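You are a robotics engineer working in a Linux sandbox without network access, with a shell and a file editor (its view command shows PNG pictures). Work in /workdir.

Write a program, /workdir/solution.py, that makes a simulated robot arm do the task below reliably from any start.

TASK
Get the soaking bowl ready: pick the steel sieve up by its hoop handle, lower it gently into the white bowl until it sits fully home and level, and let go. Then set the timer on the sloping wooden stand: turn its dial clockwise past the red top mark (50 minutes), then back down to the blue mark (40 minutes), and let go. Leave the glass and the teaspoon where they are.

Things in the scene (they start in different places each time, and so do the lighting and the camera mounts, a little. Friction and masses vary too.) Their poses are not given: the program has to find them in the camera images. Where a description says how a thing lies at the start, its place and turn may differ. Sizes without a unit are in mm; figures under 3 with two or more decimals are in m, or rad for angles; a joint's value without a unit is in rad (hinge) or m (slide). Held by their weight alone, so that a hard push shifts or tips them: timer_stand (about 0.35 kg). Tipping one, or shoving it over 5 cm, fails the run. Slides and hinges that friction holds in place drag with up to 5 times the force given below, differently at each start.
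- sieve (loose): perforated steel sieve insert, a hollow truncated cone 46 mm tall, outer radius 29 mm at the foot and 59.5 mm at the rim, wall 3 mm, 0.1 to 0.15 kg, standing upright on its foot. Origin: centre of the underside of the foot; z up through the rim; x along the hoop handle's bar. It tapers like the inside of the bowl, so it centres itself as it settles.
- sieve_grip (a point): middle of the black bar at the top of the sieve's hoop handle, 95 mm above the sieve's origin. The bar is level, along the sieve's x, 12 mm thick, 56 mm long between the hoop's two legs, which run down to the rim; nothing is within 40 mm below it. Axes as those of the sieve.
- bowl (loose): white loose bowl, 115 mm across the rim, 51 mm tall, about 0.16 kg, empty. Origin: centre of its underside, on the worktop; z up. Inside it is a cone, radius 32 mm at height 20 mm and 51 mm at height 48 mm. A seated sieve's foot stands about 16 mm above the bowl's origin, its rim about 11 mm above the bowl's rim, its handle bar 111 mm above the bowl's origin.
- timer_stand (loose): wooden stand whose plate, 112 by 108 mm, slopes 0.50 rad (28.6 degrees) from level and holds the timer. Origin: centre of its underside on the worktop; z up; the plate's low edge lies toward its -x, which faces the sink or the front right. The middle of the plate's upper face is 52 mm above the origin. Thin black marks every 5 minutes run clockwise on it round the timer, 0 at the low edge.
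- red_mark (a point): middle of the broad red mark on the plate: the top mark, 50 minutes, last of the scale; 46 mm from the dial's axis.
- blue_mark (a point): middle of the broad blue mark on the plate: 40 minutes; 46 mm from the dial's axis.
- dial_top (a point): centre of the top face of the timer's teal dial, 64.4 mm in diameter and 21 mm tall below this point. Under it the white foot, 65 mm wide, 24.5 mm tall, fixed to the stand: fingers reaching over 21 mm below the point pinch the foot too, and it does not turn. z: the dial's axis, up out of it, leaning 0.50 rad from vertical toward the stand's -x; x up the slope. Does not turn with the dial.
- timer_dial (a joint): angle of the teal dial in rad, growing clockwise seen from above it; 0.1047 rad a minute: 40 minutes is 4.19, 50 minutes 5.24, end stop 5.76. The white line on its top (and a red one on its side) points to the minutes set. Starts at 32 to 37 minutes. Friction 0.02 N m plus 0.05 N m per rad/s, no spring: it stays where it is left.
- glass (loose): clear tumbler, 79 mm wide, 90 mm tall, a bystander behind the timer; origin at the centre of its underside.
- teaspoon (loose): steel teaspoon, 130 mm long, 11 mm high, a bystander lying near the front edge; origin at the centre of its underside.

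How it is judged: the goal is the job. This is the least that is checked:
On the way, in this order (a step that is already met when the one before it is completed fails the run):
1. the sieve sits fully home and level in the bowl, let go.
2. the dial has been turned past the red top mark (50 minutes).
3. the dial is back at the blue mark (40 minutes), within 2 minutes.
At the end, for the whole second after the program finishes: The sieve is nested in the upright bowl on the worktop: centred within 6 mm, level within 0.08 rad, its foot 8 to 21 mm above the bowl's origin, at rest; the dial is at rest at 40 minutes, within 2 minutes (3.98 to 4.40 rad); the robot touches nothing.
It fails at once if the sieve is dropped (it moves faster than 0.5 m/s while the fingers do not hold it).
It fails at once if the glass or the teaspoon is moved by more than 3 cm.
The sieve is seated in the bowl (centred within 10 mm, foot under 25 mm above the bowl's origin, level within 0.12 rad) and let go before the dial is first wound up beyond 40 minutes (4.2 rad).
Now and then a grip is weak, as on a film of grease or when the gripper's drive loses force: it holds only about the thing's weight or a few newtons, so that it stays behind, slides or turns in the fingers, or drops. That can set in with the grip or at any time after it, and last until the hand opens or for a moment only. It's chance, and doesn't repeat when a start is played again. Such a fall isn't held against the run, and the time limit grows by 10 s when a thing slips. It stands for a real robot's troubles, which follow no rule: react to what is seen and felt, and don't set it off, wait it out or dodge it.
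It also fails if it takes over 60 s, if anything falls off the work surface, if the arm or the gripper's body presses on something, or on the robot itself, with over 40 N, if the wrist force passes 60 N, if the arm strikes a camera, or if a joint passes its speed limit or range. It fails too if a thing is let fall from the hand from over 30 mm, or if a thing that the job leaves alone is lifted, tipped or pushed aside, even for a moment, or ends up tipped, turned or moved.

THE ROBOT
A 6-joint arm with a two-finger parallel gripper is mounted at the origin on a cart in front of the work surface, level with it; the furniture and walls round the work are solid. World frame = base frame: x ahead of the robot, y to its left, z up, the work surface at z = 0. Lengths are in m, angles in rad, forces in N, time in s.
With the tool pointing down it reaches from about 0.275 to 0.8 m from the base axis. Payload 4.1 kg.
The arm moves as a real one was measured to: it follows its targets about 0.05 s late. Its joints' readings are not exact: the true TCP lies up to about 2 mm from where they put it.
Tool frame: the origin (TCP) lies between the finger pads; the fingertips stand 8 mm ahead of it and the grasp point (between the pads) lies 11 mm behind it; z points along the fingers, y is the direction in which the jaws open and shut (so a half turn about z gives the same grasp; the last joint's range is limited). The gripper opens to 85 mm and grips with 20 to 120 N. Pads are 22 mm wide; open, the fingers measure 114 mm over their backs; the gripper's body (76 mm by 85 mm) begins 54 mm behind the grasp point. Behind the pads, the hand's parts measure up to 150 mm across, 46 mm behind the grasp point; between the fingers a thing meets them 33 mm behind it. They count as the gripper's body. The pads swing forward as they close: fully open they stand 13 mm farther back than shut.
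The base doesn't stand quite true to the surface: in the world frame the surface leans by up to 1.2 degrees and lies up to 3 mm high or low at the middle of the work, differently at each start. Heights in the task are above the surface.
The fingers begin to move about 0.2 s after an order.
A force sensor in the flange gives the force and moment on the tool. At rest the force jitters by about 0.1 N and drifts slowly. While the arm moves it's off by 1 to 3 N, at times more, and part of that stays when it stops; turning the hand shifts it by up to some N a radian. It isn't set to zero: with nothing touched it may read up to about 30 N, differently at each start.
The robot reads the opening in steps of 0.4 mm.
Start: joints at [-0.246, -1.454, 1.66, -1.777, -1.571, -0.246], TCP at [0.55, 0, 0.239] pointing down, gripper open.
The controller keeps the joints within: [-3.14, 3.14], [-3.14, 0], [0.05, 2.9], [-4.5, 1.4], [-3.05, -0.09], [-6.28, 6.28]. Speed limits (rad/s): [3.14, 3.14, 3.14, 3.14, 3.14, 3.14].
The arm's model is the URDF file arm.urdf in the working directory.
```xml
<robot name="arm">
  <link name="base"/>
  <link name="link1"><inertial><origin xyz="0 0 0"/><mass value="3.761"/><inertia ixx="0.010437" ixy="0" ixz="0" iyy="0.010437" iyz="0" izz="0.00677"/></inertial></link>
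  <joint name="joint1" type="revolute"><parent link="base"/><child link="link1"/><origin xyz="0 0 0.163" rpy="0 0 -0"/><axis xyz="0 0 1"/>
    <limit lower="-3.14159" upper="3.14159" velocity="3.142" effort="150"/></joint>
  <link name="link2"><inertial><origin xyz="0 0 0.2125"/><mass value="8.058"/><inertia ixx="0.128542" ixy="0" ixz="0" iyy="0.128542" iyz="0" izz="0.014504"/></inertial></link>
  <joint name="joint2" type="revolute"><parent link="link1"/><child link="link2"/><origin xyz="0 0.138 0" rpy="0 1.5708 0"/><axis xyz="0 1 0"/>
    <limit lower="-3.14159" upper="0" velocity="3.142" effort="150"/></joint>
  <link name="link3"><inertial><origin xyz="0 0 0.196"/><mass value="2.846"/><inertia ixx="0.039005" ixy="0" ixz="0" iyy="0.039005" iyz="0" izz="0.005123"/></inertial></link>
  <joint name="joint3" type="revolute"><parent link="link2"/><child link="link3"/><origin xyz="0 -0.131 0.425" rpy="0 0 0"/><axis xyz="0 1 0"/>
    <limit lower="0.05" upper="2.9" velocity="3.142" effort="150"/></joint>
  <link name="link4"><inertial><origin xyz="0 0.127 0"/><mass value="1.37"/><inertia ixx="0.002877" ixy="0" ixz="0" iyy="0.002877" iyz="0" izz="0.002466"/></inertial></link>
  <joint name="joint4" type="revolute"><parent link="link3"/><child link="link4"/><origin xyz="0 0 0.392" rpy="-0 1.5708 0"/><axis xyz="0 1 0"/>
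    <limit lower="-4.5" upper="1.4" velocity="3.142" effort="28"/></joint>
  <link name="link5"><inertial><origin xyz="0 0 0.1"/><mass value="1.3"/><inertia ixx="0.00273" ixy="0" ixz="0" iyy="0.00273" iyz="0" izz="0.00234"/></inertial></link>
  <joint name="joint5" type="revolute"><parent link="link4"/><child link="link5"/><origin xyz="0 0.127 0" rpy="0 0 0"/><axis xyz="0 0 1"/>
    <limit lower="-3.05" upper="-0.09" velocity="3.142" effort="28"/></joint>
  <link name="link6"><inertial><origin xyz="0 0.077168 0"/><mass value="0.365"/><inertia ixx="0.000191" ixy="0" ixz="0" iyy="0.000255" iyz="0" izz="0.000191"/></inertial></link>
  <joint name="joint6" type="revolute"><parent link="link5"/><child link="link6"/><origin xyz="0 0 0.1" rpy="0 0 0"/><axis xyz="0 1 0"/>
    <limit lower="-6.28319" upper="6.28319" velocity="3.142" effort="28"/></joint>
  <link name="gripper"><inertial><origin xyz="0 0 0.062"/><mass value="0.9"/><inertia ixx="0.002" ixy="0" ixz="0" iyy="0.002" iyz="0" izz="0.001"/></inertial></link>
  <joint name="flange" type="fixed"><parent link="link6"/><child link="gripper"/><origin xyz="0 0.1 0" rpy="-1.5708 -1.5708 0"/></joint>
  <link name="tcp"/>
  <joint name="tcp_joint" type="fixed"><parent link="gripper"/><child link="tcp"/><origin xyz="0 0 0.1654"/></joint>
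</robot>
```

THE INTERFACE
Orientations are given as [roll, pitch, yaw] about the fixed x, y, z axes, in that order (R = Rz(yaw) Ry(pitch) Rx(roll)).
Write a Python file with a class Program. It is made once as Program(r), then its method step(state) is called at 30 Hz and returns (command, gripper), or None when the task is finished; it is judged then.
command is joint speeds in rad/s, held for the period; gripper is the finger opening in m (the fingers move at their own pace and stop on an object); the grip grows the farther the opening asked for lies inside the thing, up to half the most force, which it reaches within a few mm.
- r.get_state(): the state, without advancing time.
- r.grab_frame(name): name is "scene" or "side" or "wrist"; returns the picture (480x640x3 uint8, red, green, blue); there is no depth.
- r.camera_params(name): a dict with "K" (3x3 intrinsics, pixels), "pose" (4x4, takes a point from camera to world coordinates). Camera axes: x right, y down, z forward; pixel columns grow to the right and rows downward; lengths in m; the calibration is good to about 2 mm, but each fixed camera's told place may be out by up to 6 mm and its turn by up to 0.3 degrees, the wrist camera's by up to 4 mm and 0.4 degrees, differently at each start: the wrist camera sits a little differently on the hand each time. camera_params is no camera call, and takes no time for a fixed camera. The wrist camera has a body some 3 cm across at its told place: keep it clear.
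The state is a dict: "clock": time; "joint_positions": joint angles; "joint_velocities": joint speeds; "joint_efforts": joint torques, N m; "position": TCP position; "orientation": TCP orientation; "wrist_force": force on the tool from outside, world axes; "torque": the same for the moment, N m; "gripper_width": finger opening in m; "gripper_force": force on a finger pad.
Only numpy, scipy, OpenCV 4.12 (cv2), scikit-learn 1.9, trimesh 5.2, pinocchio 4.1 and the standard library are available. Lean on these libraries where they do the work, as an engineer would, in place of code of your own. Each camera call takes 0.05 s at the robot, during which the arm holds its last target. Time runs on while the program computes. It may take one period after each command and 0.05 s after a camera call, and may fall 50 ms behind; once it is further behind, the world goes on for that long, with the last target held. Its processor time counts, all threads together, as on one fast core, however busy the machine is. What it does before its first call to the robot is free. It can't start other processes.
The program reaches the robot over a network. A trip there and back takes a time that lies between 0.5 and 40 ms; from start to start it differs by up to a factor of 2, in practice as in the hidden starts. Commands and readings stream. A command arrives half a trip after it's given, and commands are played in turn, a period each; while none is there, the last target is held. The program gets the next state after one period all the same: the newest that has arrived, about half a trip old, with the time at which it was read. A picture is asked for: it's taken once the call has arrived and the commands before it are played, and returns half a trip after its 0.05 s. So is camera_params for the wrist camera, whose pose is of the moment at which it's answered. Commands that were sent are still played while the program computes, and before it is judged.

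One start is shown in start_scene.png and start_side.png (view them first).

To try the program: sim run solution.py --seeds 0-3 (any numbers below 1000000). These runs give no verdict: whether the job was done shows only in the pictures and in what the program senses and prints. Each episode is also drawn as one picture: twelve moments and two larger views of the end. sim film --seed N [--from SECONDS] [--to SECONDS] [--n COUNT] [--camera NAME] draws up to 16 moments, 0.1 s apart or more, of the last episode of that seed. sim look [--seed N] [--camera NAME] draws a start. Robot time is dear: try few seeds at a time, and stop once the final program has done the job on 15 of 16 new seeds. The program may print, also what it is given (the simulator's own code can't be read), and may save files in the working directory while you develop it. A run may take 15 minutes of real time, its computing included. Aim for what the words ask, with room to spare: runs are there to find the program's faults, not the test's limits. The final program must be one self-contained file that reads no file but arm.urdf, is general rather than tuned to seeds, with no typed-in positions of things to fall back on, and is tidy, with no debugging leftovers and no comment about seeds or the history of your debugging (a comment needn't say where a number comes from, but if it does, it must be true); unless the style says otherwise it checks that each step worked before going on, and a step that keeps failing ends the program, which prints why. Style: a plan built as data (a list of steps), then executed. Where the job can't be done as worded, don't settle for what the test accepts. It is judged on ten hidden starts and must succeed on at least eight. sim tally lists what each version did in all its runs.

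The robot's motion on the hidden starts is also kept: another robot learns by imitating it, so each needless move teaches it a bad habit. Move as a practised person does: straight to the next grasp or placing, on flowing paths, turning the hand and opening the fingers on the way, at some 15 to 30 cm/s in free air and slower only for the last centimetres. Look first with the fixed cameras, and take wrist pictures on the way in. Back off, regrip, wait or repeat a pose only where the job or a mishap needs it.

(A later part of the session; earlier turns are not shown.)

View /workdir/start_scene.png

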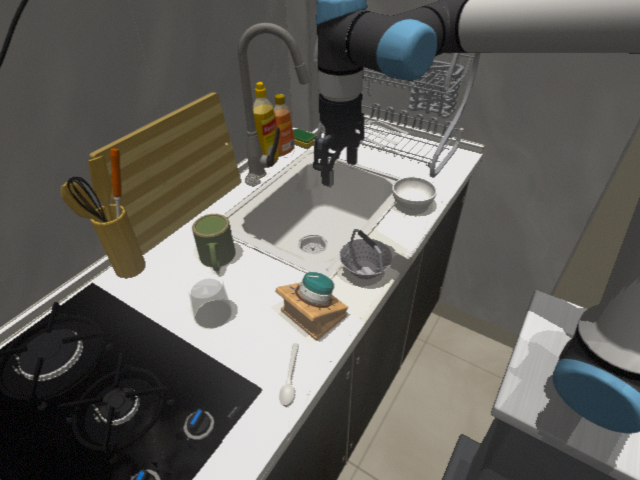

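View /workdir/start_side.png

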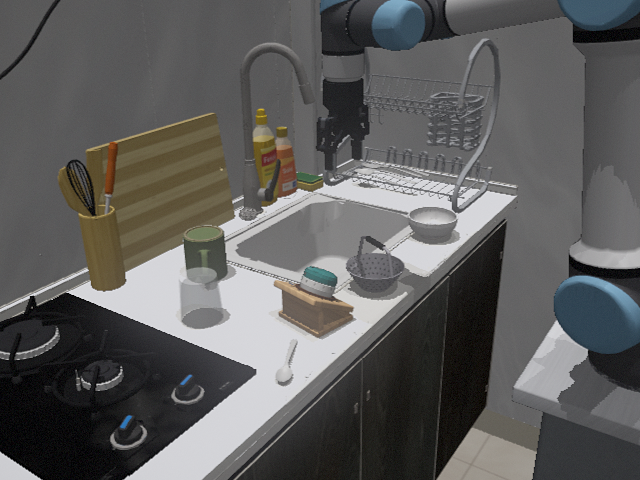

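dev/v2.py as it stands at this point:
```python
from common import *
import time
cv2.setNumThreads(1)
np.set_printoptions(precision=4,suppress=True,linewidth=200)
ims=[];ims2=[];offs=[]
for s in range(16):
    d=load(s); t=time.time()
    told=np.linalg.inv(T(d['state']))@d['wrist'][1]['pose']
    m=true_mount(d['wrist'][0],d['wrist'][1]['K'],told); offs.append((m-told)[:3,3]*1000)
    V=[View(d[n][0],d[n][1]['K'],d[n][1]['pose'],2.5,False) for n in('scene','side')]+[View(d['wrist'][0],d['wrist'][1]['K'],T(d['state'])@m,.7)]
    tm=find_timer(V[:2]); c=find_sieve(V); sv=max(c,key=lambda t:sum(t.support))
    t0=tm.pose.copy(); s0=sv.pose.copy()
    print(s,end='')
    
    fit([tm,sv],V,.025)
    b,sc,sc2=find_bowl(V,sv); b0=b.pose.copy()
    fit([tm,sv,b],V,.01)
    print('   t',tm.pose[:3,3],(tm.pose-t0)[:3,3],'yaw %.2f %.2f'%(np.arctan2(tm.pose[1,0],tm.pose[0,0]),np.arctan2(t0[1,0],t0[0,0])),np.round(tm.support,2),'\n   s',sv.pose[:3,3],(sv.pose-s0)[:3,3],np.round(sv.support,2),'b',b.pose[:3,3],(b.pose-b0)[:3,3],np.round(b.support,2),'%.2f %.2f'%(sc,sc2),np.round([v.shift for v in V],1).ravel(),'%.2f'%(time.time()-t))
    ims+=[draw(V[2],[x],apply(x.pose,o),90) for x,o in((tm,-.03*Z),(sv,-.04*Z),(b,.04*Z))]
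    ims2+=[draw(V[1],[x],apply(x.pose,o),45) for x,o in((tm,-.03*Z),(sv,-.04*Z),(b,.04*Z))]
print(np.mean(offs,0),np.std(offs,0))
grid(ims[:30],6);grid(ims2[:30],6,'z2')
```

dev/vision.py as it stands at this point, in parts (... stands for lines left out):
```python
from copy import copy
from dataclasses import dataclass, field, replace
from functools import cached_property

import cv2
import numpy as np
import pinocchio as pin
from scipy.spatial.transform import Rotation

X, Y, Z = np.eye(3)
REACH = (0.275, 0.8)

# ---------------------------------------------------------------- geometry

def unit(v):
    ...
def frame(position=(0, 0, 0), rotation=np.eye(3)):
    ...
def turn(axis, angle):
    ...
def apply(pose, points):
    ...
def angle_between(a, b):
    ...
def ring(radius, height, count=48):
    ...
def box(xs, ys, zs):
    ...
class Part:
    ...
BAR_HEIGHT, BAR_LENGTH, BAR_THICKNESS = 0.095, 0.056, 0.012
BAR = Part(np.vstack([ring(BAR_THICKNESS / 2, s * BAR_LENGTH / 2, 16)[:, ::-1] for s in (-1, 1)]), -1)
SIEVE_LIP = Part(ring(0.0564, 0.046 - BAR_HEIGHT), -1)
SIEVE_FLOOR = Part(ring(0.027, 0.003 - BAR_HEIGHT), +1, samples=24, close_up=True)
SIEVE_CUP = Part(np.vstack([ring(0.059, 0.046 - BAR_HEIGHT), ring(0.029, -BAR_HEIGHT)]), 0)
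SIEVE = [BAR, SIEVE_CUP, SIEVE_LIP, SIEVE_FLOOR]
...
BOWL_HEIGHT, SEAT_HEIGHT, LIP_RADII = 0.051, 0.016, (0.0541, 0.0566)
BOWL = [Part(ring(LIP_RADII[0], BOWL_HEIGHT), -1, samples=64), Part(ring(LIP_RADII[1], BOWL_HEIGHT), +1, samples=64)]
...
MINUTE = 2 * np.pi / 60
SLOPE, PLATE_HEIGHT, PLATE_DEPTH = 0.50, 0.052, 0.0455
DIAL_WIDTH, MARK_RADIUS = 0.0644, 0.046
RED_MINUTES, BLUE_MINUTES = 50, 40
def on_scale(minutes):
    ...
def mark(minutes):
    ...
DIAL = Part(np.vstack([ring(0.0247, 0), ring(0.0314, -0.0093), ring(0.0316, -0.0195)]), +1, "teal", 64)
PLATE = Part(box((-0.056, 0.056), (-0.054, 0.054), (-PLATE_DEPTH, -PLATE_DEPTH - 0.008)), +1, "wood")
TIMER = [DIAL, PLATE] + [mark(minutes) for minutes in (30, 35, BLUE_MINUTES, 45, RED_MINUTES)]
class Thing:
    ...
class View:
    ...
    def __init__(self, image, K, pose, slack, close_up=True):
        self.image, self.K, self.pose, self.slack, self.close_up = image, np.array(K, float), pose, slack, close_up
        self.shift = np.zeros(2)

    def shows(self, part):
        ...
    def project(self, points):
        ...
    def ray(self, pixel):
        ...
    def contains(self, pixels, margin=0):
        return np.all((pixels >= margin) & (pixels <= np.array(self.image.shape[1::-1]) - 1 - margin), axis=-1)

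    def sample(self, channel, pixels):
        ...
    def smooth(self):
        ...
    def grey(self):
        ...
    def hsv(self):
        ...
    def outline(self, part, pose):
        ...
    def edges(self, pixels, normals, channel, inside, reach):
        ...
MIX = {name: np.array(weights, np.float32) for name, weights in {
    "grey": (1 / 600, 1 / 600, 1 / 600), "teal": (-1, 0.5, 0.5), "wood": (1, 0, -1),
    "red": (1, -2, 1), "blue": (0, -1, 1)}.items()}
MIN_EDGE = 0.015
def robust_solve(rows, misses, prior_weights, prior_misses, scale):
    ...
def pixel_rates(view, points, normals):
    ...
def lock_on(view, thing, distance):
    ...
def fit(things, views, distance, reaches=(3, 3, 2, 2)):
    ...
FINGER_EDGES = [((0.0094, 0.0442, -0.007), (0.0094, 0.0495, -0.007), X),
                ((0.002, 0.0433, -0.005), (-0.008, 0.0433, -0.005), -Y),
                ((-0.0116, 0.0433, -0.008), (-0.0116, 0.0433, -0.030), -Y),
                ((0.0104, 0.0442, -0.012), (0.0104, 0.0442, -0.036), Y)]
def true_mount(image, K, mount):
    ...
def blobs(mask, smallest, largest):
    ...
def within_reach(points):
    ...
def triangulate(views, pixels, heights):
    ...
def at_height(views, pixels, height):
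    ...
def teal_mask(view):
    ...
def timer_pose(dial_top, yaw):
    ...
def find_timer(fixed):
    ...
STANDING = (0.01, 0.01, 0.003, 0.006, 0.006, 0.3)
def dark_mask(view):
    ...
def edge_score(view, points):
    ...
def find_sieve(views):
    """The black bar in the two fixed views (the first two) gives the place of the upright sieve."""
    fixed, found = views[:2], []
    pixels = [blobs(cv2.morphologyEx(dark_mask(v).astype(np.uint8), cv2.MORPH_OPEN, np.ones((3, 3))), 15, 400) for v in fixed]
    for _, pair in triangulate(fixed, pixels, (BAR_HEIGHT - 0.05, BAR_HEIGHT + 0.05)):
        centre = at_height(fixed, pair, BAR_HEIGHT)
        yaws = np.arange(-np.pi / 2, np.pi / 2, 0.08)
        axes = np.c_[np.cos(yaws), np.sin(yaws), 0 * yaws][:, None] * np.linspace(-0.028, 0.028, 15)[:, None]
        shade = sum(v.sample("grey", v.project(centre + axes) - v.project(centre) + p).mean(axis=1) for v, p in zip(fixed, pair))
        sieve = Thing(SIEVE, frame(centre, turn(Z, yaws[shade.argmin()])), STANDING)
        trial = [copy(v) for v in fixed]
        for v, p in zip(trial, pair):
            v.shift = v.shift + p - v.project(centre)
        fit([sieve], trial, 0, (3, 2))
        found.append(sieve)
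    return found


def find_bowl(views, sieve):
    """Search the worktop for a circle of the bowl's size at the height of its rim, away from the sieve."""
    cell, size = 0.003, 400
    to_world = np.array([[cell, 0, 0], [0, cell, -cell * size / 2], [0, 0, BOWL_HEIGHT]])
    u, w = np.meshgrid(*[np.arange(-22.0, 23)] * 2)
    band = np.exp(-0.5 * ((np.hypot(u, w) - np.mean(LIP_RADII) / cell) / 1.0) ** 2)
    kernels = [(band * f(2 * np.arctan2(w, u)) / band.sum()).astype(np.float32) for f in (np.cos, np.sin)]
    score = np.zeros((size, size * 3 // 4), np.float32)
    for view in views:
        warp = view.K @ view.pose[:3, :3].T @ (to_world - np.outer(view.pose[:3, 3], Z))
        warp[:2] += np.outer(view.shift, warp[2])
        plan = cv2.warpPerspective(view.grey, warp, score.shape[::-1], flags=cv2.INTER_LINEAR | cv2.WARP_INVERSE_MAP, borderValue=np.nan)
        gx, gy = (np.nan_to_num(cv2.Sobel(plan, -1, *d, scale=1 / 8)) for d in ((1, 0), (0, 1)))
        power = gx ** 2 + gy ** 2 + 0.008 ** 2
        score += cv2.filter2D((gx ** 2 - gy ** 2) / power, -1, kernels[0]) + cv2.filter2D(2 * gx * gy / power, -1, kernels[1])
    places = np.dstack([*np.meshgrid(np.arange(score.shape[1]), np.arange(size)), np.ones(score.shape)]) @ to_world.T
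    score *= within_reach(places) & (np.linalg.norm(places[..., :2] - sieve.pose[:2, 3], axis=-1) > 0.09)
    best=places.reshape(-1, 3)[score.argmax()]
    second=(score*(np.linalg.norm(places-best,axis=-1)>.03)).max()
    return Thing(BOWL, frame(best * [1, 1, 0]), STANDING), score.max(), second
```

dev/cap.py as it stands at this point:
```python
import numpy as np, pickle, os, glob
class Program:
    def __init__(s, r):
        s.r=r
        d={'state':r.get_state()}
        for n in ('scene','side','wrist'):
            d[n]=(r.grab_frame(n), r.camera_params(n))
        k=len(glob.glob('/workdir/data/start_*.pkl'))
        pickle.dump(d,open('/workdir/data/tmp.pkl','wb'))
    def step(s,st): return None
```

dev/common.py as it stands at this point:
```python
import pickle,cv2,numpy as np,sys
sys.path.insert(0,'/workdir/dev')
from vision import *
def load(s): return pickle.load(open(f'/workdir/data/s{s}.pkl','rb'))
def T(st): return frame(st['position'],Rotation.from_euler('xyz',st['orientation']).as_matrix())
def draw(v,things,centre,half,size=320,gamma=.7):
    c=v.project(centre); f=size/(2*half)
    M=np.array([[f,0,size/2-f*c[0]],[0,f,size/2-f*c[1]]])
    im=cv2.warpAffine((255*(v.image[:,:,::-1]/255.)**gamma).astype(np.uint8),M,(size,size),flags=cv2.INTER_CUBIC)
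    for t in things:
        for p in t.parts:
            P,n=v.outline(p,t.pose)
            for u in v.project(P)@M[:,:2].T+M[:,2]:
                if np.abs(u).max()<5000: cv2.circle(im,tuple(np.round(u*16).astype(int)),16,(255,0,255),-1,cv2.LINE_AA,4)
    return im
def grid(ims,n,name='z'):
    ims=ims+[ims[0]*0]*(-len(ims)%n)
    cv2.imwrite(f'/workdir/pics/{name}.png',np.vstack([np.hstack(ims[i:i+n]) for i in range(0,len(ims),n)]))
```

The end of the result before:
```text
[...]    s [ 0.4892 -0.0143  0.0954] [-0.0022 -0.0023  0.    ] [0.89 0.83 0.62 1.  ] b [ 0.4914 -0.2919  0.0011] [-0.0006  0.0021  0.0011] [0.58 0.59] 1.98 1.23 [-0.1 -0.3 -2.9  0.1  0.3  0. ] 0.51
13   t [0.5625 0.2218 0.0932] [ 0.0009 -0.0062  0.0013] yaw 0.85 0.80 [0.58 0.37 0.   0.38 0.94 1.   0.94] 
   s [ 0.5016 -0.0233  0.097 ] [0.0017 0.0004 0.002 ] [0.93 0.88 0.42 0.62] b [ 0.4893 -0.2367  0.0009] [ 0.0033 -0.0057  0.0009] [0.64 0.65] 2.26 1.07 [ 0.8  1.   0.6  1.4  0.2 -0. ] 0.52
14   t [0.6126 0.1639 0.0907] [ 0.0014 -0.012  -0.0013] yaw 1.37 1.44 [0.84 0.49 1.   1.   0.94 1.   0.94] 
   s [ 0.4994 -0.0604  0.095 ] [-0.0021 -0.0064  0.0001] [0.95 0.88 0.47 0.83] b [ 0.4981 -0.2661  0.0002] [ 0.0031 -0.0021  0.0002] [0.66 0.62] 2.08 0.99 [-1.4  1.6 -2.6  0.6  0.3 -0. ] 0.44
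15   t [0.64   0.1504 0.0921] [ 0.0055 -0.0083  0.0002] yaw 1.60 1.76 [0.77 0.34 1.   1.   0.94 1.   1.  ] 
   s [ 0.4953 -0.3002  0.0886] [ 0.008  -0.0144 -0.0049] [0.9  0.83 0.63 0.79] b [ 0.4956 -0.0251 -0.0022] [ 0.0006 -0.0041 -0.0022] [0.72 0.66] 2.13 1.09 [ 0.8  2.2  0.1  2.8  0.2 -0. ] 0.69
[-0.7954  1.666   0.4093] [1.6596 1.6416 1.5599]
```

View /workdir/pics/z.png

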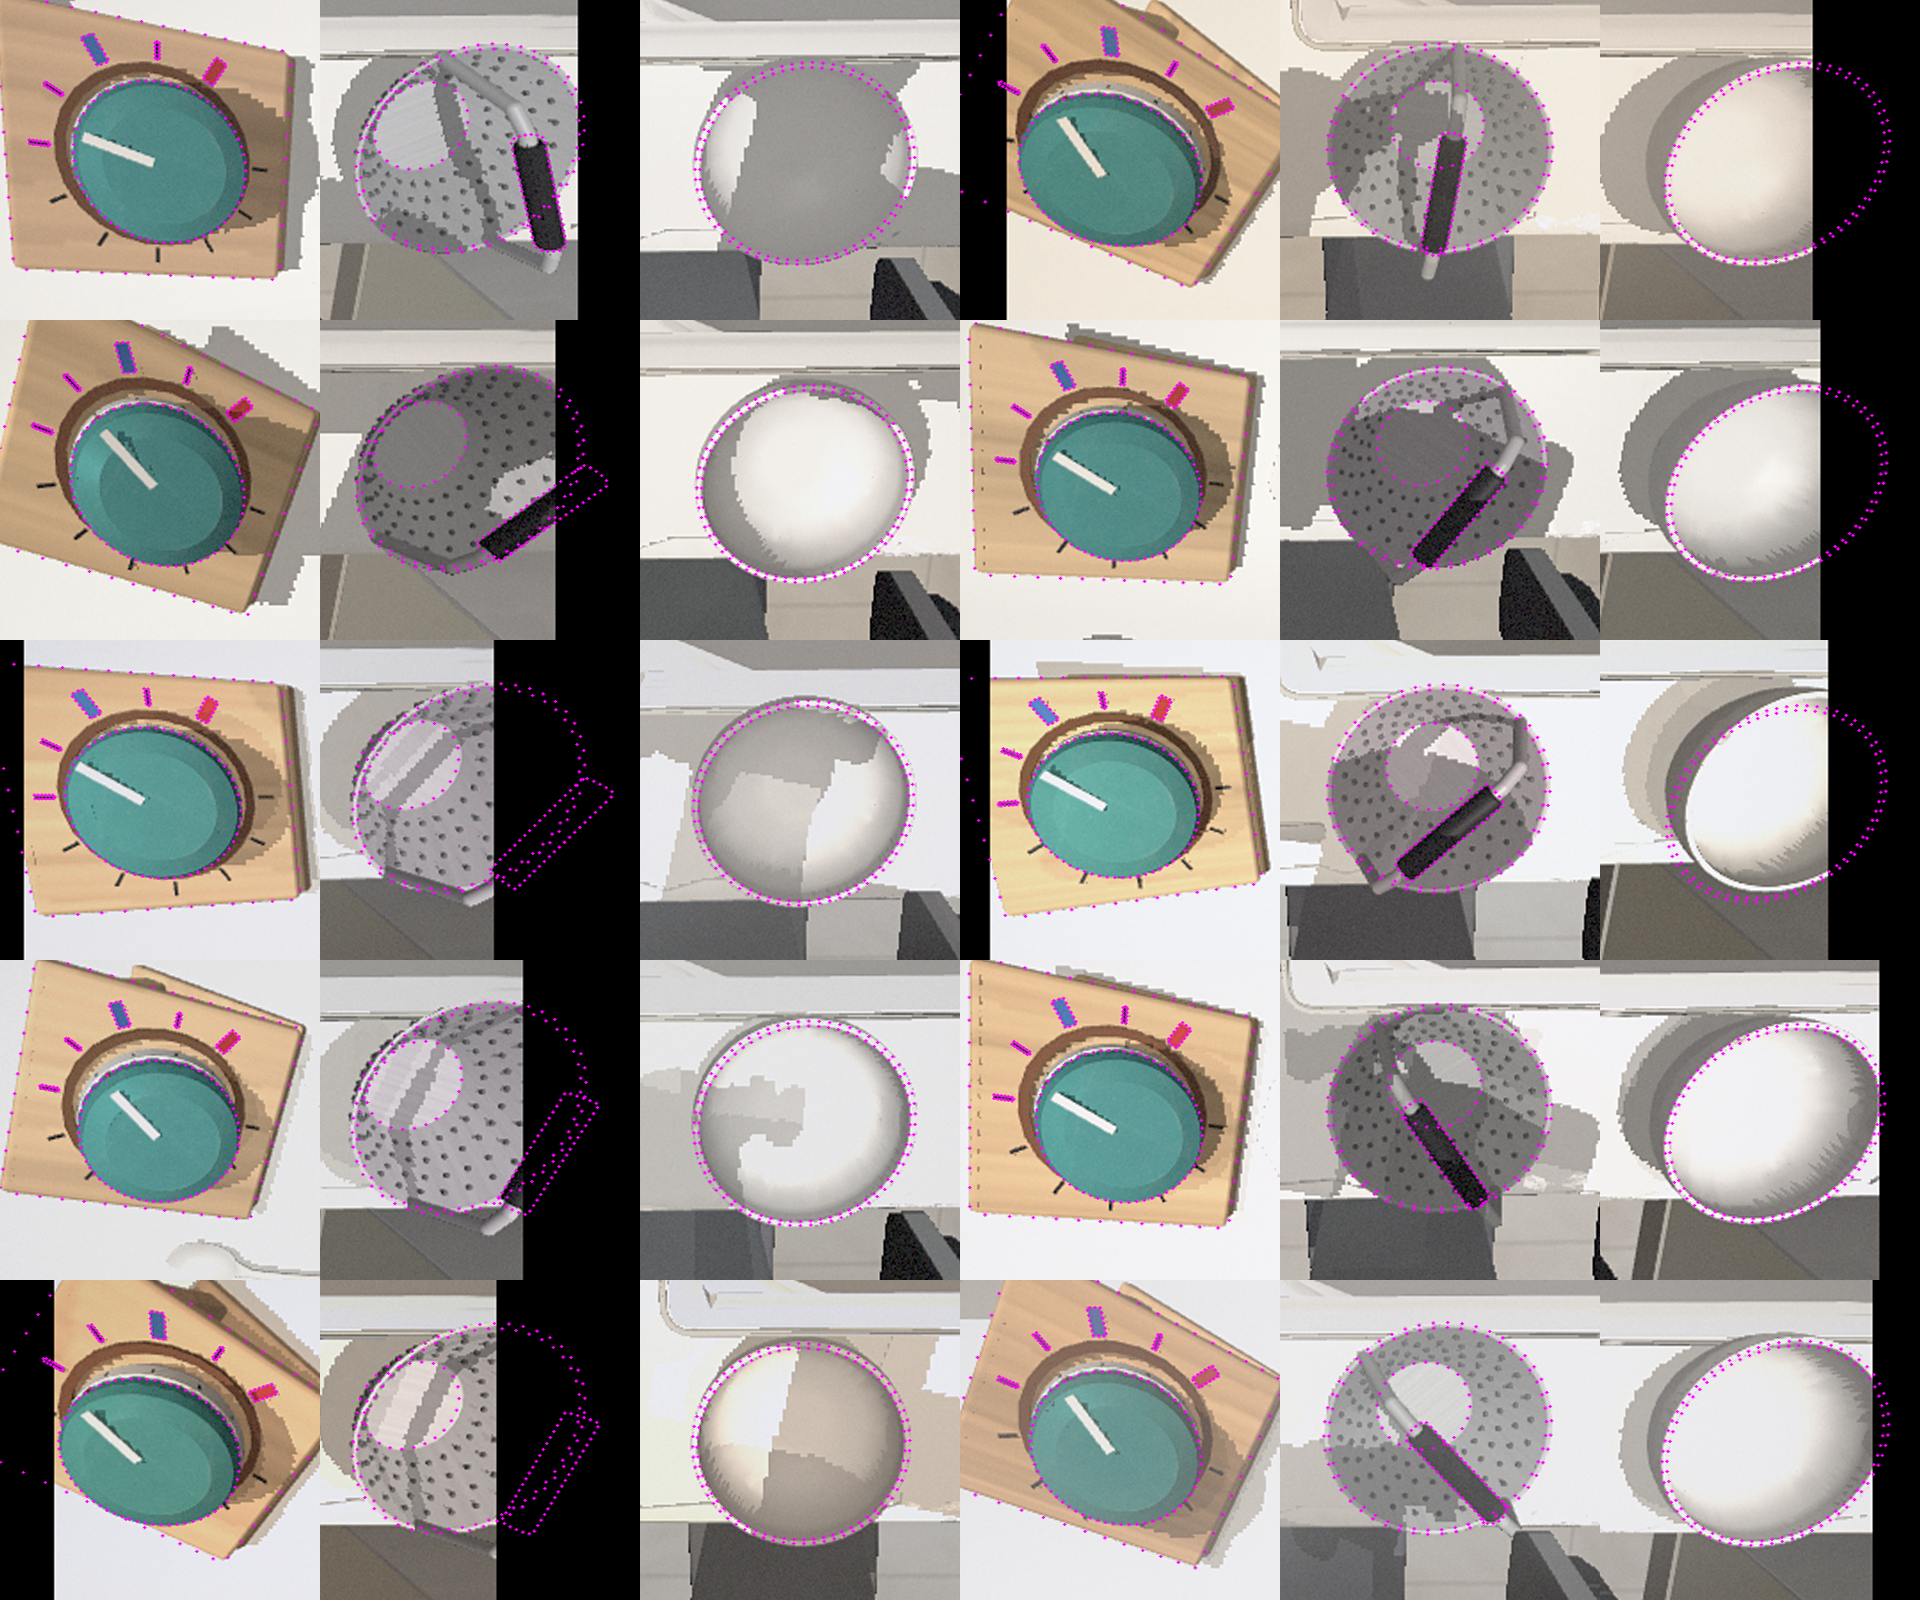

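```bash
cd /workdir/dev; sed -i 's/fit(\[tm,sv,b\],V,.01)/fit([tm,sv,b],V,.018)/; s/ims2+=.*/ims2+=[draw(V[k],[b],apply(b.pose,.04*Z),36,320,1.3) for k in(0,1)]/' v2.py; python v2.py | grep -o ' b .*'
```

View /workdir/pics/z2.png

```text
 b [ 0.4968 -0.0683  0.0014] [-0.0042  0.0007  0.0014] [0.8 0.4] 1.64 0.70 [ 2.3  0.6 -0.5  4.5  0.1  0. ] 0.28
 b [ 0.4947 -0.2772  0.0006] [ 0.0027 -0.0012  0.0006] [0.62 0.58] 2.01 0.98 [-1.9  1.6  0.7  0.2  0.3  0.2] 0.44
 b [ 0.4906 -0.0674 -0.0017] [ 0.0016 -0.0044 -0.0017] [0.65 0.72] 1.92 1.00 [-1.4  4.4 -4.9  3.6  0.3 -0. ] 0.39
 b [ 0.4883 -0.2759 -0.0064] [ 0.0053 -0.0119 -0.0064] [0.66 0.64] 1.82 1.08 [-1.6 -0.3 -0.2 -2.   0.1 -0.5] 0.36
 b [ 0.5019 -0.0494  0.0041] [ 0.0009 -0.0014  0.0041] [0.68 0.56] 2.12 1.05 [-0.1 -0.3 -1.2  2.6  0.3  0.3] 0.27
 b [ 0.4878 -0.2807 -0.0054] [ 0.0048 -0.0137 -0.0054] [0.6  0.59] 1.86 1.28 [-2.4 -0.5 -0.5  1.1 -0.   0.1] 0.35
 b [ 0.4951 -0.0635  0.0035] [ 0.0001 -0.0005  0.0035] [0.71 0.59] 2.18 1.18 [-2.7 -0.8 -0.7 -0.5  0.3  0.3] 0.33
 b [ 0.4919 -0.2423 -0.0035] [ 0.0059 -0.0113 -0.0035] [0.61 0.6 ] 2.05 1.00 [ 0.7  2.8 -2.3  1.   0.2 -0.1] 0.30
 b [ 0.4917 -0.0127  0.0004] [ 0.0027 -0.0037  0.0004] [0.81 0.43] 1.90 1.05 [-2.4 -1.5  1.5 -2.6  0.2 -0. ] 0.26
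 b [ 0.4992 -0.239   0.0016] [ 0.0012 -0.002   0.0016] [0.6  0.53] 2.24 1.25 [ 0.2  2.3 -4.1  5.9  0.3  0.1] 0.25
 b [ 0.5023 -0.0736  0.0015] [ 0.0013 -0.0016  0.0015] [0.66 0.65] 2.16 1.14 [-0.6  0.5 -2.5  2.5  0.3  0.3] 0.24
 b [ 0.4878 -0.0515 -0.0033] [ 0.0048 -0.0065 -0.0033] [0.71 0.61] 1.82 0.66 [ 0.3  1.1 -5.9 -1.6  0.4  0. ] 0.31
 b [ 0.4914 -0.292   0.001 ] [-0.0006  0.002   0.001 ] [0.57 0.6 ] 1.98 1.23 [-0.  -0.3 -3.   0.1  0.3  0. ] 0.41
 b [ 0.4894 -0.2367  0.0009] [ 0.0034 -0.0057  0.0009] [0.65 0.64] 2.26 1.07 [ 0.8  1.   0.7  1.4  0.2 -0. ] 0.32
 b [ 0.4981 -0.2661  0.0002] [ 0.0031 -0.0021  0.0002] [0.65 0.61] 2.08 0.99 [-1.4  1.6 -2.6  0.6  0.3 -0. ] 0.28
 b [ 0.4957 -0.025  -0.0022] [ 0.0007 -0.004  -0.0022] [0.73 0.67] 2.13 1.09 [ 0.8  2.2  0.   2.8  0.2 -0.1] 0.40
```

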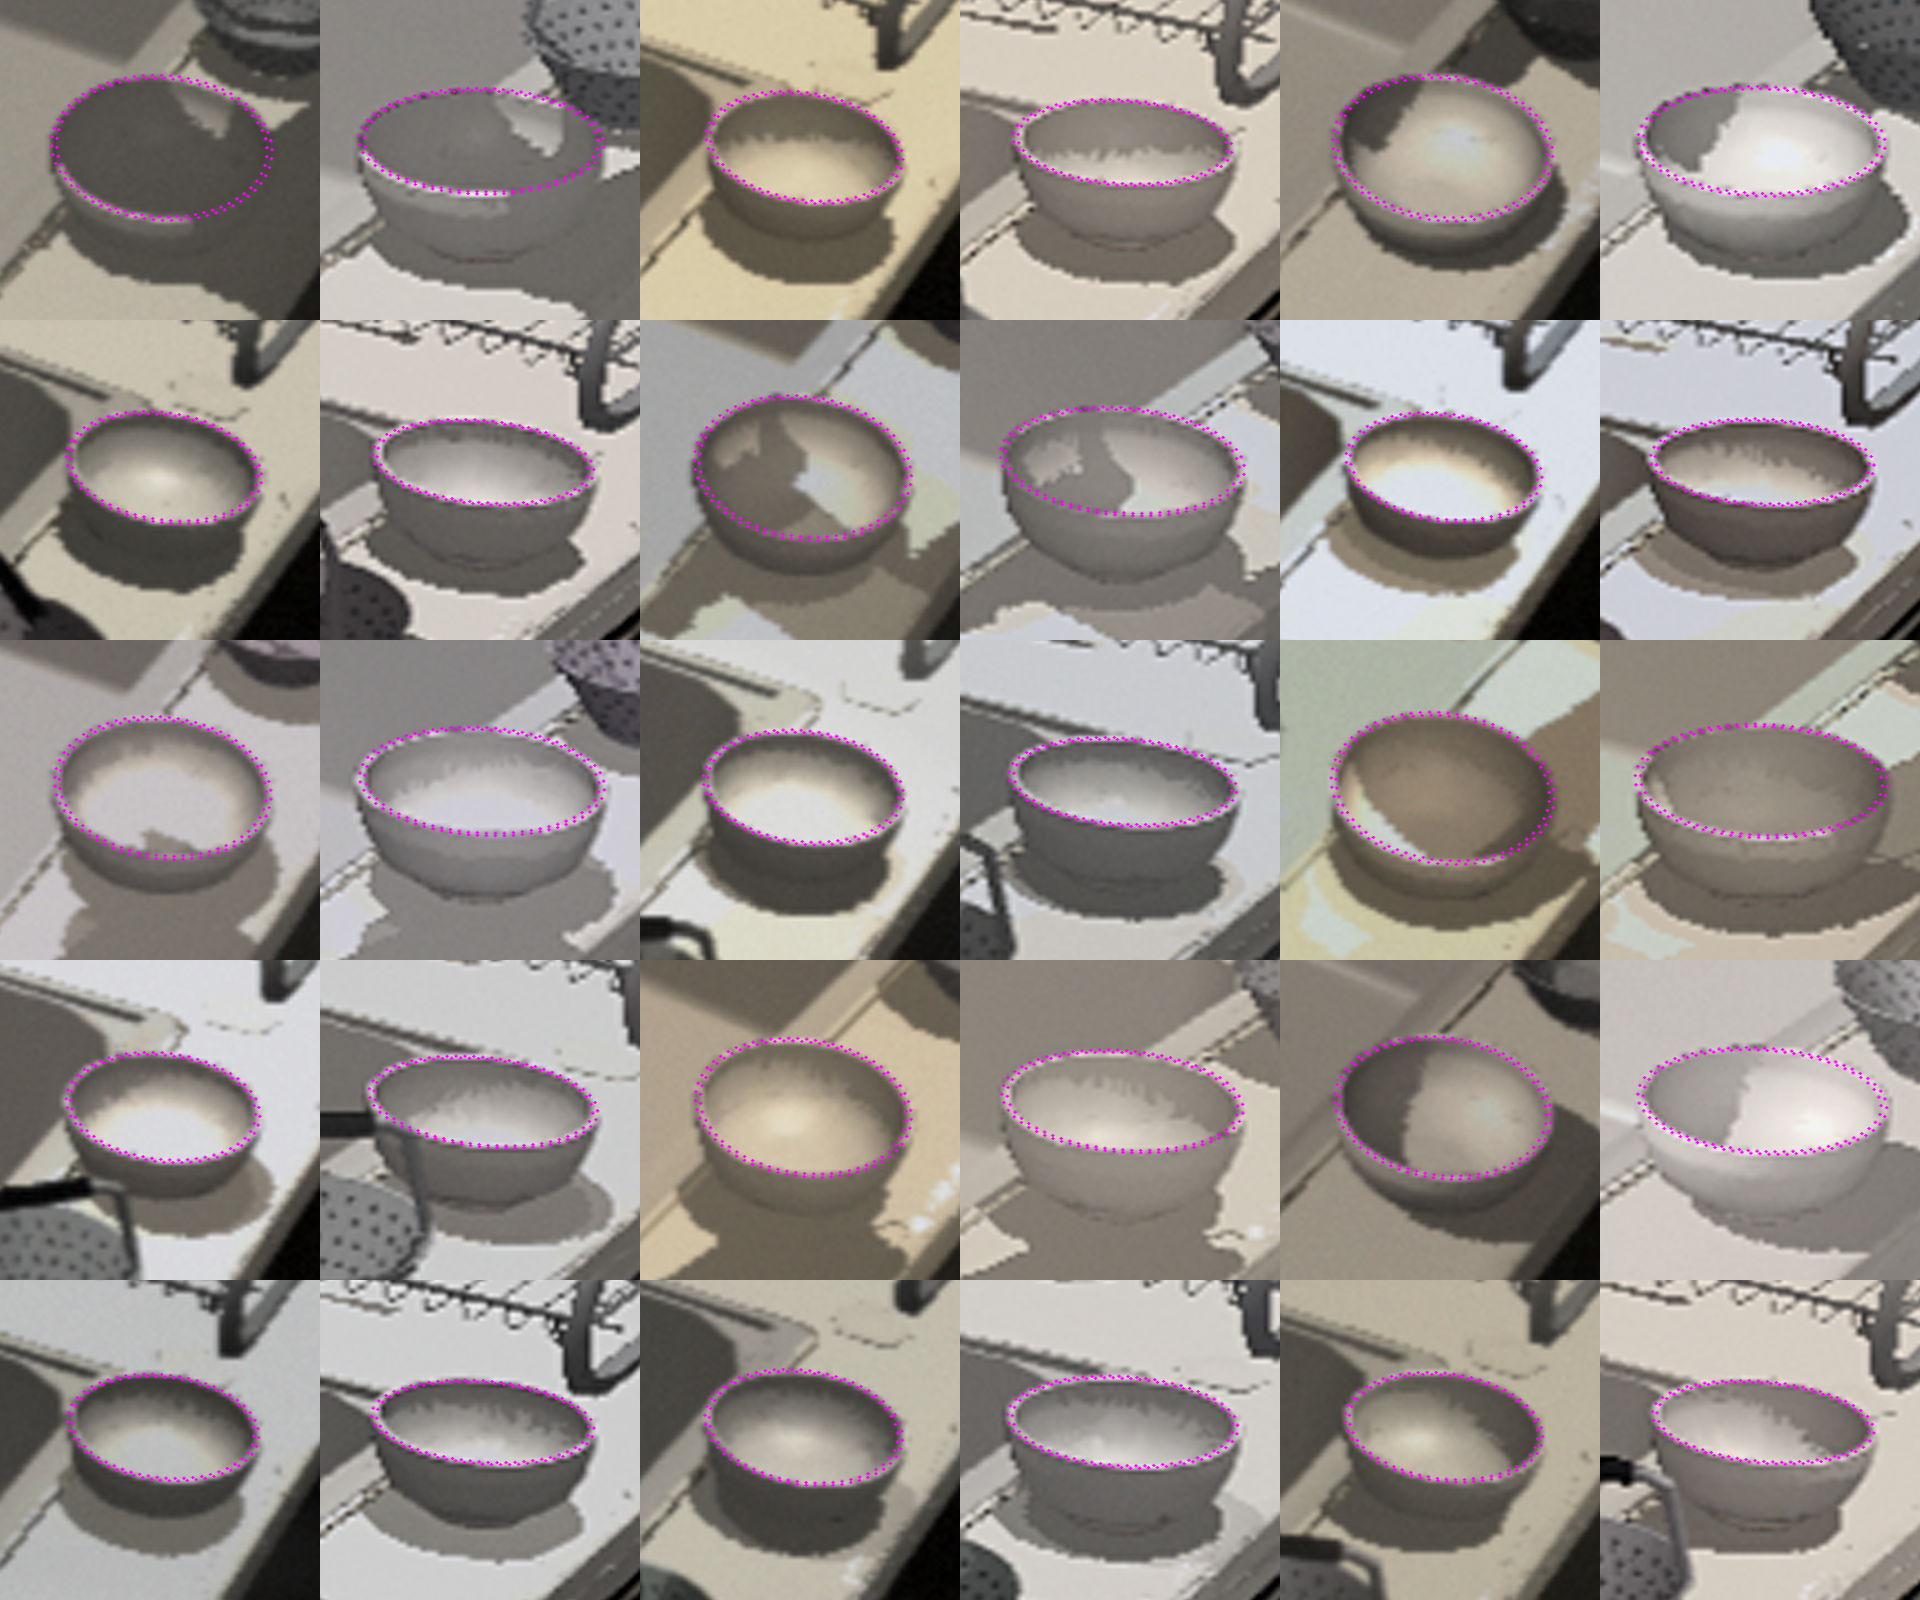

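```bash
cd /workdir/dev; python - <<'E'
s=open('vision.py').read()
s=s.replace('''        self.shift = np.zeros(2)
''','''        self.shift = np.zeros(2)
        self.hidden = None
''')
s=s.replace('''        return np.all((pixels >= margin) & (pixels <= np.array(self.image.shape[1::-1]) - 1 - margin), axis=-1)
''','''        last = np.array(self.image.shape[1::-1]) - 1
        inside = np.all((pixels >= margin) & (pixels <= last - margin), axis=-1)
        if self.hidden is not None:
            index = np.clip(pixels, 0, last).astype(int)
            inside &= self.hidden[index[..., 1], index[..., 0]] == 0
        return inside

    def hide(self, thing):
        """Ignore the part of the picture that a thing covers."""
        self.hidden = np.zeros(self.image.shape[:2], np.uint8)
        points = apply(thing.pose, np.vstack([part.points for part in thing.parts]))
        hull = cv2.convexHull(self.project(points).astype(np.int32))
        cv2.fillConvexPoly(self.hidden, hull, 1)
        cv2.polylines(self.hidden, [hull], True, 1, 9)
''')
a=s.index("    best=places");s=s[:a]+'''    return Thing(BOWL, frame(places.reshape(-1, 3)[score.argmax()] * [1, 1, 0]), STANDING)


def refit_timer(timer, view):
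    """Fit the timer to a wrist picture, first turning it about its axis onto the red and blue marks."""
    turns = [turn(Z, angle) for angle in np.linspace(-0.5, 0.5, 51)]
    score = 0
    for minutes, channel in ((RED_MINUTES, "red"), (BLUE_MINUTES, "blue")):
        patch = box(MARK_RADIUS + np.linspace(-0.005, 0.005, 5), np.linspace(-0.004, 0.004, 5), (-PLATE_DEPTH,))
        points = apply(timer.pose, np.array([patch @ (r @ on_scale(minutes)).T for r in turns]))
        score = score + np.maximum(view.sample(channel, view.project(points)) - 0.08, 0).mean(axis=1)
    timer.pose = timer.pose @ frame(rotation=turns[score.argmax()]) if score.max() > 0.01 else timer.pose
    fit([timer], [view], 0.006)


def read_dial(timer, view):
    """The minutes to which the white line on the dial points, or None if it cannot be made out."""
    span = np.arange(-0.022, 0.0221, 0.0005)
    face = box(span, span, (0,)).reshape(len(span), len(span), 3)
    teal = view.sample("teal", view.project(apply(timer.pose, face)))
    white = (teal < 0.4 * np.median(teal)) & (np.linalg.norm(face, axis=-1) < 0.022)
    _, labels = cv2.connectedComponents(white.astype(np.uint8))
    line = face[white & (labels == np.bincount(labels[white], minlength=1).argmax())]
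    if len(line) < 100:
        return None
    _, extent, axes = np.linalg.svd(line - line.mean(axis=0), full_matrices=False)
    if extent[0] < 3 * extent[1]:
        return None
    x, y, _ = axes[0] * np.sign(axes[0] @ line.mean(axis=0))
    return (np.pi - np.arctan2(y, x)) / MINUTE
'''
s=s.replace("        found.append(sieve)\n    return found","        found.append(sieve)\n    return max(found, key=lambda sieve: sum(sieve.support), default=None)")
open('vision.py','w').write(s)
E
cat > task.py <<'E'


class Mishap(Exception):
    """A step did not work."""


class Robot:
    """Follows the path, and gives pictures and forces in a usable form."""

    def __init__(self, link):
        self.link, self.arm = link, Arm()
        self.state = link.get_state()
        self.q = np.array(self.state["joint_positions"])
        self.path = Path(self.arm.pose(self.q))
        self.opening = OPEN
        self.readings = deque(maxlen=4)
        self.K = self.mount = None
        self.sense(self.state)
        self.tare()

    def sense(self, state):
        self.state = state
        self.pose = self.arm.pose(np.array(state["joint_positions"]))
        self.readings.append(self.pose[:3, :3].T @ state["wrist_force"])

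    def command(self):
        self.path.advance()
        speeds = (self.arm.solve(self.path.now, self.q) - self.q) * RATE
        speeds /= max(1, np.abs(speeds).max() / JOINT_SPEED)
        self.q = self.q + speeds / RATE
        return speeds, self.opening

    def tare(self):
        self.offset = np.mean(self.readings, axis=0)

    @property
    def force(self):
        """The force on the hand since the last tare, in world axes. The sensor's offset turns with the hand."""
        return self.pose[:3, :3] @ (self.readings[-1] - self.offset)

    @property
    def width(self):
        return self.state["gripper_width"]

    def fixed_views(self):
        views = []
        for name in ("scene", "side"):
            params = self.link.camera_params(name)
            views.append(View(self.link.grab_frame(name), params["K"], np.array(params["pose"]), 2.5, close_up=False))
        return views

    def wrist_view(self):
        """A wrist picture, posed by the joint readings before and after it. The first needs the hand open and at rest."""
        before, image, after = self.state, self.link.grab_frame("wrist"), self.link.get_state()
        if self.mount is None:
            params = self.link.camera_params("wrist")
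            self.K = np.array(params["K"])
            self.mount = true_mount(image, self.K, np.linalg.inv(self.pose) @ params["pose"])
        joints = CubicHermiteSpline(*([s[key] for s in (before, after)] for key in ("clock", "joint_positions", "joint_velocities")))
        return View(image, self.K, self.arm.pose(joints(after["clock"] - PICTURE_AGE)) @ self.mount, 0.3)


# ---------------------------------------------------------------- the job

DOWN = np.diag([1.0, -1.0, -1.0])   # the hand's axes in those of a thing that it takes from above
OPEN, BAR_OPENING, SHUT = 0.085, 0.045, 0.0
FINGER_DELAY, PICTURE_AGE = 0.2, 0.043
CRUISE, APPROACH, CREEP = 0.19, 0.10, 0.010
HOVER = 0.065
BAR_GRASP = frame(-0.011 * Z, DOWN)
DIAL_GRASP_DEPTH = 0.0135
FOOT_CLEARANCE = 0.025
SEAT_FORCE, BUMP_FORCE = 2.5, 25.0
TOP_MINUTES = 52.3
WIND_SPEED = 1.0


def raised(pose, height):
    return frame(pose[:3, 3] + height * Z, pose[:3, :3])


def backed_off(pose, distance):
    return pose @ frame(-distance * Z)


def levelled(pose, up):
    """The rotation nearest to the pose's whose z is `up`."""
    return pin.Quaternion.FromTwoVectors(pose[:3, 2], up).matrix() @ pose[:3, :3]


class Job:
    """The steps. Each is a generator that yields once a period, and raises Mishap if it did not work."""

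    def __init__(self, robot):
        self.robot, self.path = robot, robot.path
        self.up = None

    def follow(self, stroke, lead=0.0, watch=None):
        """Go on until `lead` seconds before the end of a stroke."""
        while stroke.left > lead:
            yield
            if np.linalg.norm(self.robot.force) > BUMP_FORCE:
                self.path.halt()
                raise Mishap("the hand bumped into something")
            if watch:
                watch()

    def pause(self, seconds, watch=None):
        yield from self.follow(self.path.to(self.path.end, CRUISE, at_least=seconds), watch=watch)

    def close_on(self, name, thickness):
        robot = self.robot
        robot.opening = SHUT
        widths = deque(maxlen=3)
        for _ in range(int(2 * RATE)):
            yield
            widths.append(robot.width)
            if robot.width < thickness + 0.005 and len(widths) == 3 and np.ptp(widths) < 0.0005:
                break
        if abs(robot.width - thickness) > 0.005:
            raise Mishap(f"the fingers closed to {robot.width * 1000:.0f} mm instead of on the {name}")

    def let_go(self, opening):
        robot = self.robot
        free = min(robot.width + 0.008, opening - 0.002)
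        robot.opening = opening
        for _ in range(int(2 * RATE)):
            if robot.width > free:
                return
            yield
        raise Mishap("the fingers do not open")

    def survey(self):
        self.fixed = self.robot.fixed_views()
        views = self.fixed + [self.robot.wrist_view()]
        self.sieve, self.timer = find_sieve(views), find_timer(self.fixed)
        if self.sieve is None or self.timer is None:
            raise Mishap("cannot find the " + ("sieve" if self.sieve is None else "timer"))
        fit([self.sieve, self.timer], views, 0.025)
        self.bowl = find_bowl(views, self.sieve)
        fit([self.sieve, self.timer, self.bowl], views, 0.018)
        note("survey", self.sieve, self.bowl, self.timer)
        if np.mean(self.bowl.support) < 0.3:
            raise Mishap("cannot find the bowl")
        yield

    def grasp_sieve(self):
        robot, path, sieve = self.robot, self.path, self.sieve
        robot.opening = BAR_OPENING
        yield from self.follow(path.to(backed_off(sieve.pose @ BAR_GRASP, HOVER), CRUISE, at_least=0.5), 0.22)
        descent = path.to(sieve.pose @ BAR_GRASP, APPROACH)
        yield from self.follow(descent, descent.duration - 0.09)
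        sieve.spread = (0.005, 0.005, 0.004, 0.01, 0.01, 0.1)
        fit([sieve], [robot.wrist_view()], 0.008)
        note("approach", sieve)
        if sieve.support[0] < 0.5:
            raise Mishap("the handle is not where it was seen")
        if self.up is None:
            self.up = sieve.pose[:3, 2]
        path.to(sieve.pose @ BAR_GRASP, APPROACH, at_least=descent.left - 0.1)
        yield from self.follow(descent, FINGER_DELAY + 0.05)
        yield from self.close_on("handle", BAR_THICKNESS)

    def check_hold(self):
        if self.robot.width < BAR_THICKNESS - 0.004:
            raise Mishap("the sieve slipped out of the fingers")

    def seated_pose(self):
        return frame(self.bowl.pose[:3, 3] + (SEAT_HEIGHT + BAR_HEIGHT) * self.up, levelled(self.sieve.pose, self.up))

    def seat_sieve(self):
        robot, path, sieve, bowl = self.robot, self.path, self.sieve, self.bowl
        grasp = np.linalg.inv(sieve.pose) @ path.end
        above = raised(self.seated_pose() @ grasp, BOWL_HEIGHT - SEAT_HEIGHT + FOOT_CLEARANCE)
        lift = path.to(raised(path.end, above[2, 3] - path.end[2, 3]), 0.12)
        yield from self.follow(lift, 0.6 * lift.duration, self.check_hold)
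        yield from self.follow(path.to(above, CRUISE, at_least=0.5), 0.2, self.check_hold)
        descent = path.to(raised(self.seated_pose() @ grasp, 0.008), 0.08)
        yield from self.follow(descent, descent.duration - 0.09, self.check_hold)

        view = robot.wrist_view()
        hand = view.pose @ np.linalg.inv(robot.mount)
        sieve.pose, sieve.spread = hand @ np.linalg.inv(grasp), (0.004, 0.001, 0.004, 0.05, 0.05, 0.01)
        fit([sieve], [view], 0.008)
        note("held", sieve, (np.linalg.inv(grasp), np.linalg.inv(hand) @ sieve.pose))
        if sieve.support[2] > 0.3:
            grasp = np.linalg.inv(sieve.pose) @ hand
        view.hide(sieve)
        seen = replace(bowl, spread=(0.003, 0.003, 0.0005, 0.001, 0.001, 0.001))
        fit([seen], [view], 0.005)
        note("bowl", seen, bowl)
        path.to(raised(self.seated_pose() @ grasp, 0.008), APPROACH, at_least=descent.left - 0.1)
        yield from self.follow(descent, 0.15, self.check_hold)

        for travel in np.arange(0, 0.016, CREEP / RATE):
            path.base[:3, 3] -= CREEP / RATE * Z
            yield
            self.check_hold()
            if descent.left > -1 and travel < 0.003:
                robot.tare()
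            elif robot.force[2] > SEAT_FORCE:
                break
        note("seat", travel, robot.force)
        yield from self.let_go(BAR_OPENING)

    def check_seat(self):
        robot, path, sieve = self.robot, self.path, self.sieve
        yield from self.follow(path.to(raised(path.end, HOVER), 0.13), 0.2)
        self.transit = path.to(backed_off(self.dial_grasp(), HOVER), CRUISE, 1.3)
        yield from self.follow(self.transit, self.transit.duration - 0.09)
        seated = self.seated_pose()
        sieve.pose, sieve.spread = seated.copy(), (0.005, 0.005, 0.005, 0.05, 0.05, 0.05)
        fit([sieve], [robot.wrist_view()], 0.008)
        note("seated", sieve, (seated, sieve.pose))

    def dial_grasp(self, minutes=36):
        return self.timer.pose @ frame(-DIAL_GRASP_DEPTH * Z, on_scale(minutes) @ DOWN)

    def look_at_dial(self):
        view = self.robot.wrist_view()
        self.timer.spread = (0.005, 0.005, 0.005, 0.008, 0.008, 0.1)
        refit_timer(self.timer, view)
        self.minutes = read_dial(self.timer, view)
        note("dial", self.timer, self.minutes)

    def grasp_dial(self):
        robot, path = self.robot, self.path
        robot.opening = OPEN
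        yield from self.follow(self.transit, 0.22)
        descent = path.to(self.dial_grasp(), 0.08)
        yield from self.follow(descent, descent.duration - 0.09)
        self.look_at_dial()
        path.to(self.dial_grasp(), APPROACH, at_least=descent.left - 0.2)
        yield from self.follow(descent, FINGER_DELAY)
        robot.tare()
        yield from self.close_on("dial", DIAL_WIDTH)

    def turn_dial(self, minutes):
        path = self.path
        stroke = path.to(path.end @ frame(rotation=turn(Z, (minutes - self.minutes) * MINUTE)), CRUISE, WIND_SPEED)
        yield from self.follow(stroke)
        self.look_at_dial()

    def release_dial(self):
        yield from self.let_go(OPEN)
        yield from self.follow(self.path.to(backed_off(self.path.end, 0.05), APPROACH))
        self.look_at_dial()


@dataclass
class Step:
    action: str
    arguments: tuple = ()


PLAN = [Step("survey"), Step("grasp_sieve"), Step("seat_sieve"), Step("check_seat"), Step("grasp_dial"),
        Step("turn_dial", (TOP_MINUTES,)), Step("turn_dial", (BLUE_MINUTES,)), Step("release_dial")]


class Program:
    def __init__(self, r):
        cv2.setNumThreads(1)
        self.robot = Robot(r)
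        self.job = Job(self.robot)
        self.run = self.execute(PLAN)

    def execute(self, plan):
        for step in plan:
            try:
                yield from getattr(self.job, step.action)(*step.arguments) or ()
            except Mishap as mishap:
                print(mishap)
                return

    def step(self, state):
        self.robot.sense(state)
        try:
            next(self.run)
        except StopIteration:
            return None
        return self.robot.command()
E
cat > harness.py <<'E'


import pickle as _p, time as _t, os as _os
_L={'states':[],'pics':[],'notes':[]}
np.set_printoptions(precision=2,suppress=True,linewidth=200)
def note(tag,*a):
    o=[]
    for x in a:
        if isinstance(x,Thing):
            o.append('%s z%s s%s'%((x.pose[:3,3]*1e3).round(1),(x.pose[:2,2]*100).round(1),np.round(x.support,2)))
        elif isinstance(x,tuple): o.append('d%s r%s'%(((x[1]-x[0])[:3,3]*1e3).round(1),(100*pin.log3(x[1][:3,:3]@x[0][:3,:3].T)).round(1)))
        else: o.append(str(np.round(x,4)) if x is not None else 'None')
    print('%.2f'%_P.robot.state['clock'],tag,' | '.join(o))
    _L['notes'].append((tag,len(_L['pics'])-1,[x.pose.copy() for x in a if isinstance(x,Thing)],['sieve' if x.parts is SIEVE else 'bowl' if x.parts is BOWL else 'timer' for x in a if isinstance(x,Thing)]))
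_wv=Robot.wrist_view
def _w(s):
    v=_wv(s); _L['pics'].append((v.image,v.K,v.pose,s.state['clock'])); return v
Robot.wrist_view=_w
_fv=Robot.fixed_views
def _f(s,*a):
    V=_fv(s,*a); _L.setdefault('fixed',[]).append([(v.image,v.K,v.pose,s.state['clock']) for v in V]); return V
Robot.fixed_views=_f
_Prog=Program
class Program(_Prog):
    def __init__(s,r):
        global _P
        _P=s; super().__init__(r)
    def step(s,st):
        t=_t.process_time()
        try: o=super().step(st)
        except Exception:
            _p.dump(_L,open('/workdir/data/tmp.pkl','wb')); raise
        _L['states'].append((st,s.robot.force,s.robot.opening,_t.process_time()-t,s.robot.path.now))
        if o is None or st['clock']>45:
            _p.dump(_L,open('/workdir/data/tmp.pkl','wb')); return None
        return o
E
sed -i 's/^from copy import copy/from collections import deque\nfrom copy import copy/; s/^from scipy.spatial.transform import Rotation/from scipy.interpolate import CubicHermiteSpline/' vision.py
sed -i 's/^from vision import \*/from vision import *\nfrom scipy.spatial.transform import Rotation/' common.py
cat > run.sh <<'E'
#!/bin/bash
cd /workdir; cat dev/vision.py dev/motion.py dev/task.py dev/harness.py ${INJ:+dev/$INJ} > dev/try.py
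for s in "$@"; do rm -f data/tmp.pkl; sim run dev/try.py --seeds $s; mv data/tmp.pkl data/run$s.pkl; done
E
chmod +x run.sh; ./run.sh 0
```

```text
seed 0: ran (13.42 s, 0.34 s of it while the program computed)
  peaks (forces smoothed over 0.04 s; joint_speed as a share of its limit): {'wrist_N': 8.92, 'joint_speed': 0.49}
  printed:
    0.00 survey [ 501.3 -238.6   94.2] z[ 0.9 -0.7] s[0.91 0.72 0.52 0.79] | [496.7 -68.5   1.3] z[-0.1  0.4] s[0.79 0.4 ] | [625.7 133.   95.3] z[ -7.6 -48. ] s[0.71 0.56 1.   1.   1.   1.   1.  ]
    1.81 approach [ 499.2 -237.8   95. ] z[ 1.3 -1.1] s[0.9  0.83 0.71 0.54]
    3.79 held [498.7 -76.2 171.2] z[ 1.3 -1.7] s[0.38 0.75 0.6  0.33] | d[ 0.5  0.1 -0.4] r[ 0.6  0.2 -0.6]
    3.79 bowl [495.6 -66.2   1.3] z[-0.1  0.4] s[0.47 0.56] | [496.7 -68.5   1.3] z[-0.1  0.4] s[0.79 0.4 ]
    5.05 seat 0.0077 | [-2.23  0.76  8.59]
    5.72 seated [498.1 -67.9 113.9] z[1.7 0.6] s[0.85 0.85 0.73 0.5 ] | d[-0.   1.7  1.6] r[-1.7  0.5 -0.9]
    6.70 dial [627.7 132.9  95.3] z[ -6.8 -48.5] s[0.89 0.5  1.   1.   1.   1.   1.  ] | 32.6284
    9.82 dial [627.4 132.3  97.2] z[ -7.  -48.2] s[0.69 0.21 0.   0.07 1.   1.   1.  ] | 52.5129
    11.21 dial [626.5 132.5  96.8] z[ -7.  -47.5] s[0.67 0.21 0.88 1.   1.   1.   0.81] | 40.3857
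    12.06 dial [626.  132.1  96.1] z[ -6.2 -48. ] s[0.8 0.5 1.  1.  1.  1.  1. ] | 40.246
seed 0 drawn, picture: /workdir/pics/film_23_0.png
1 run
```

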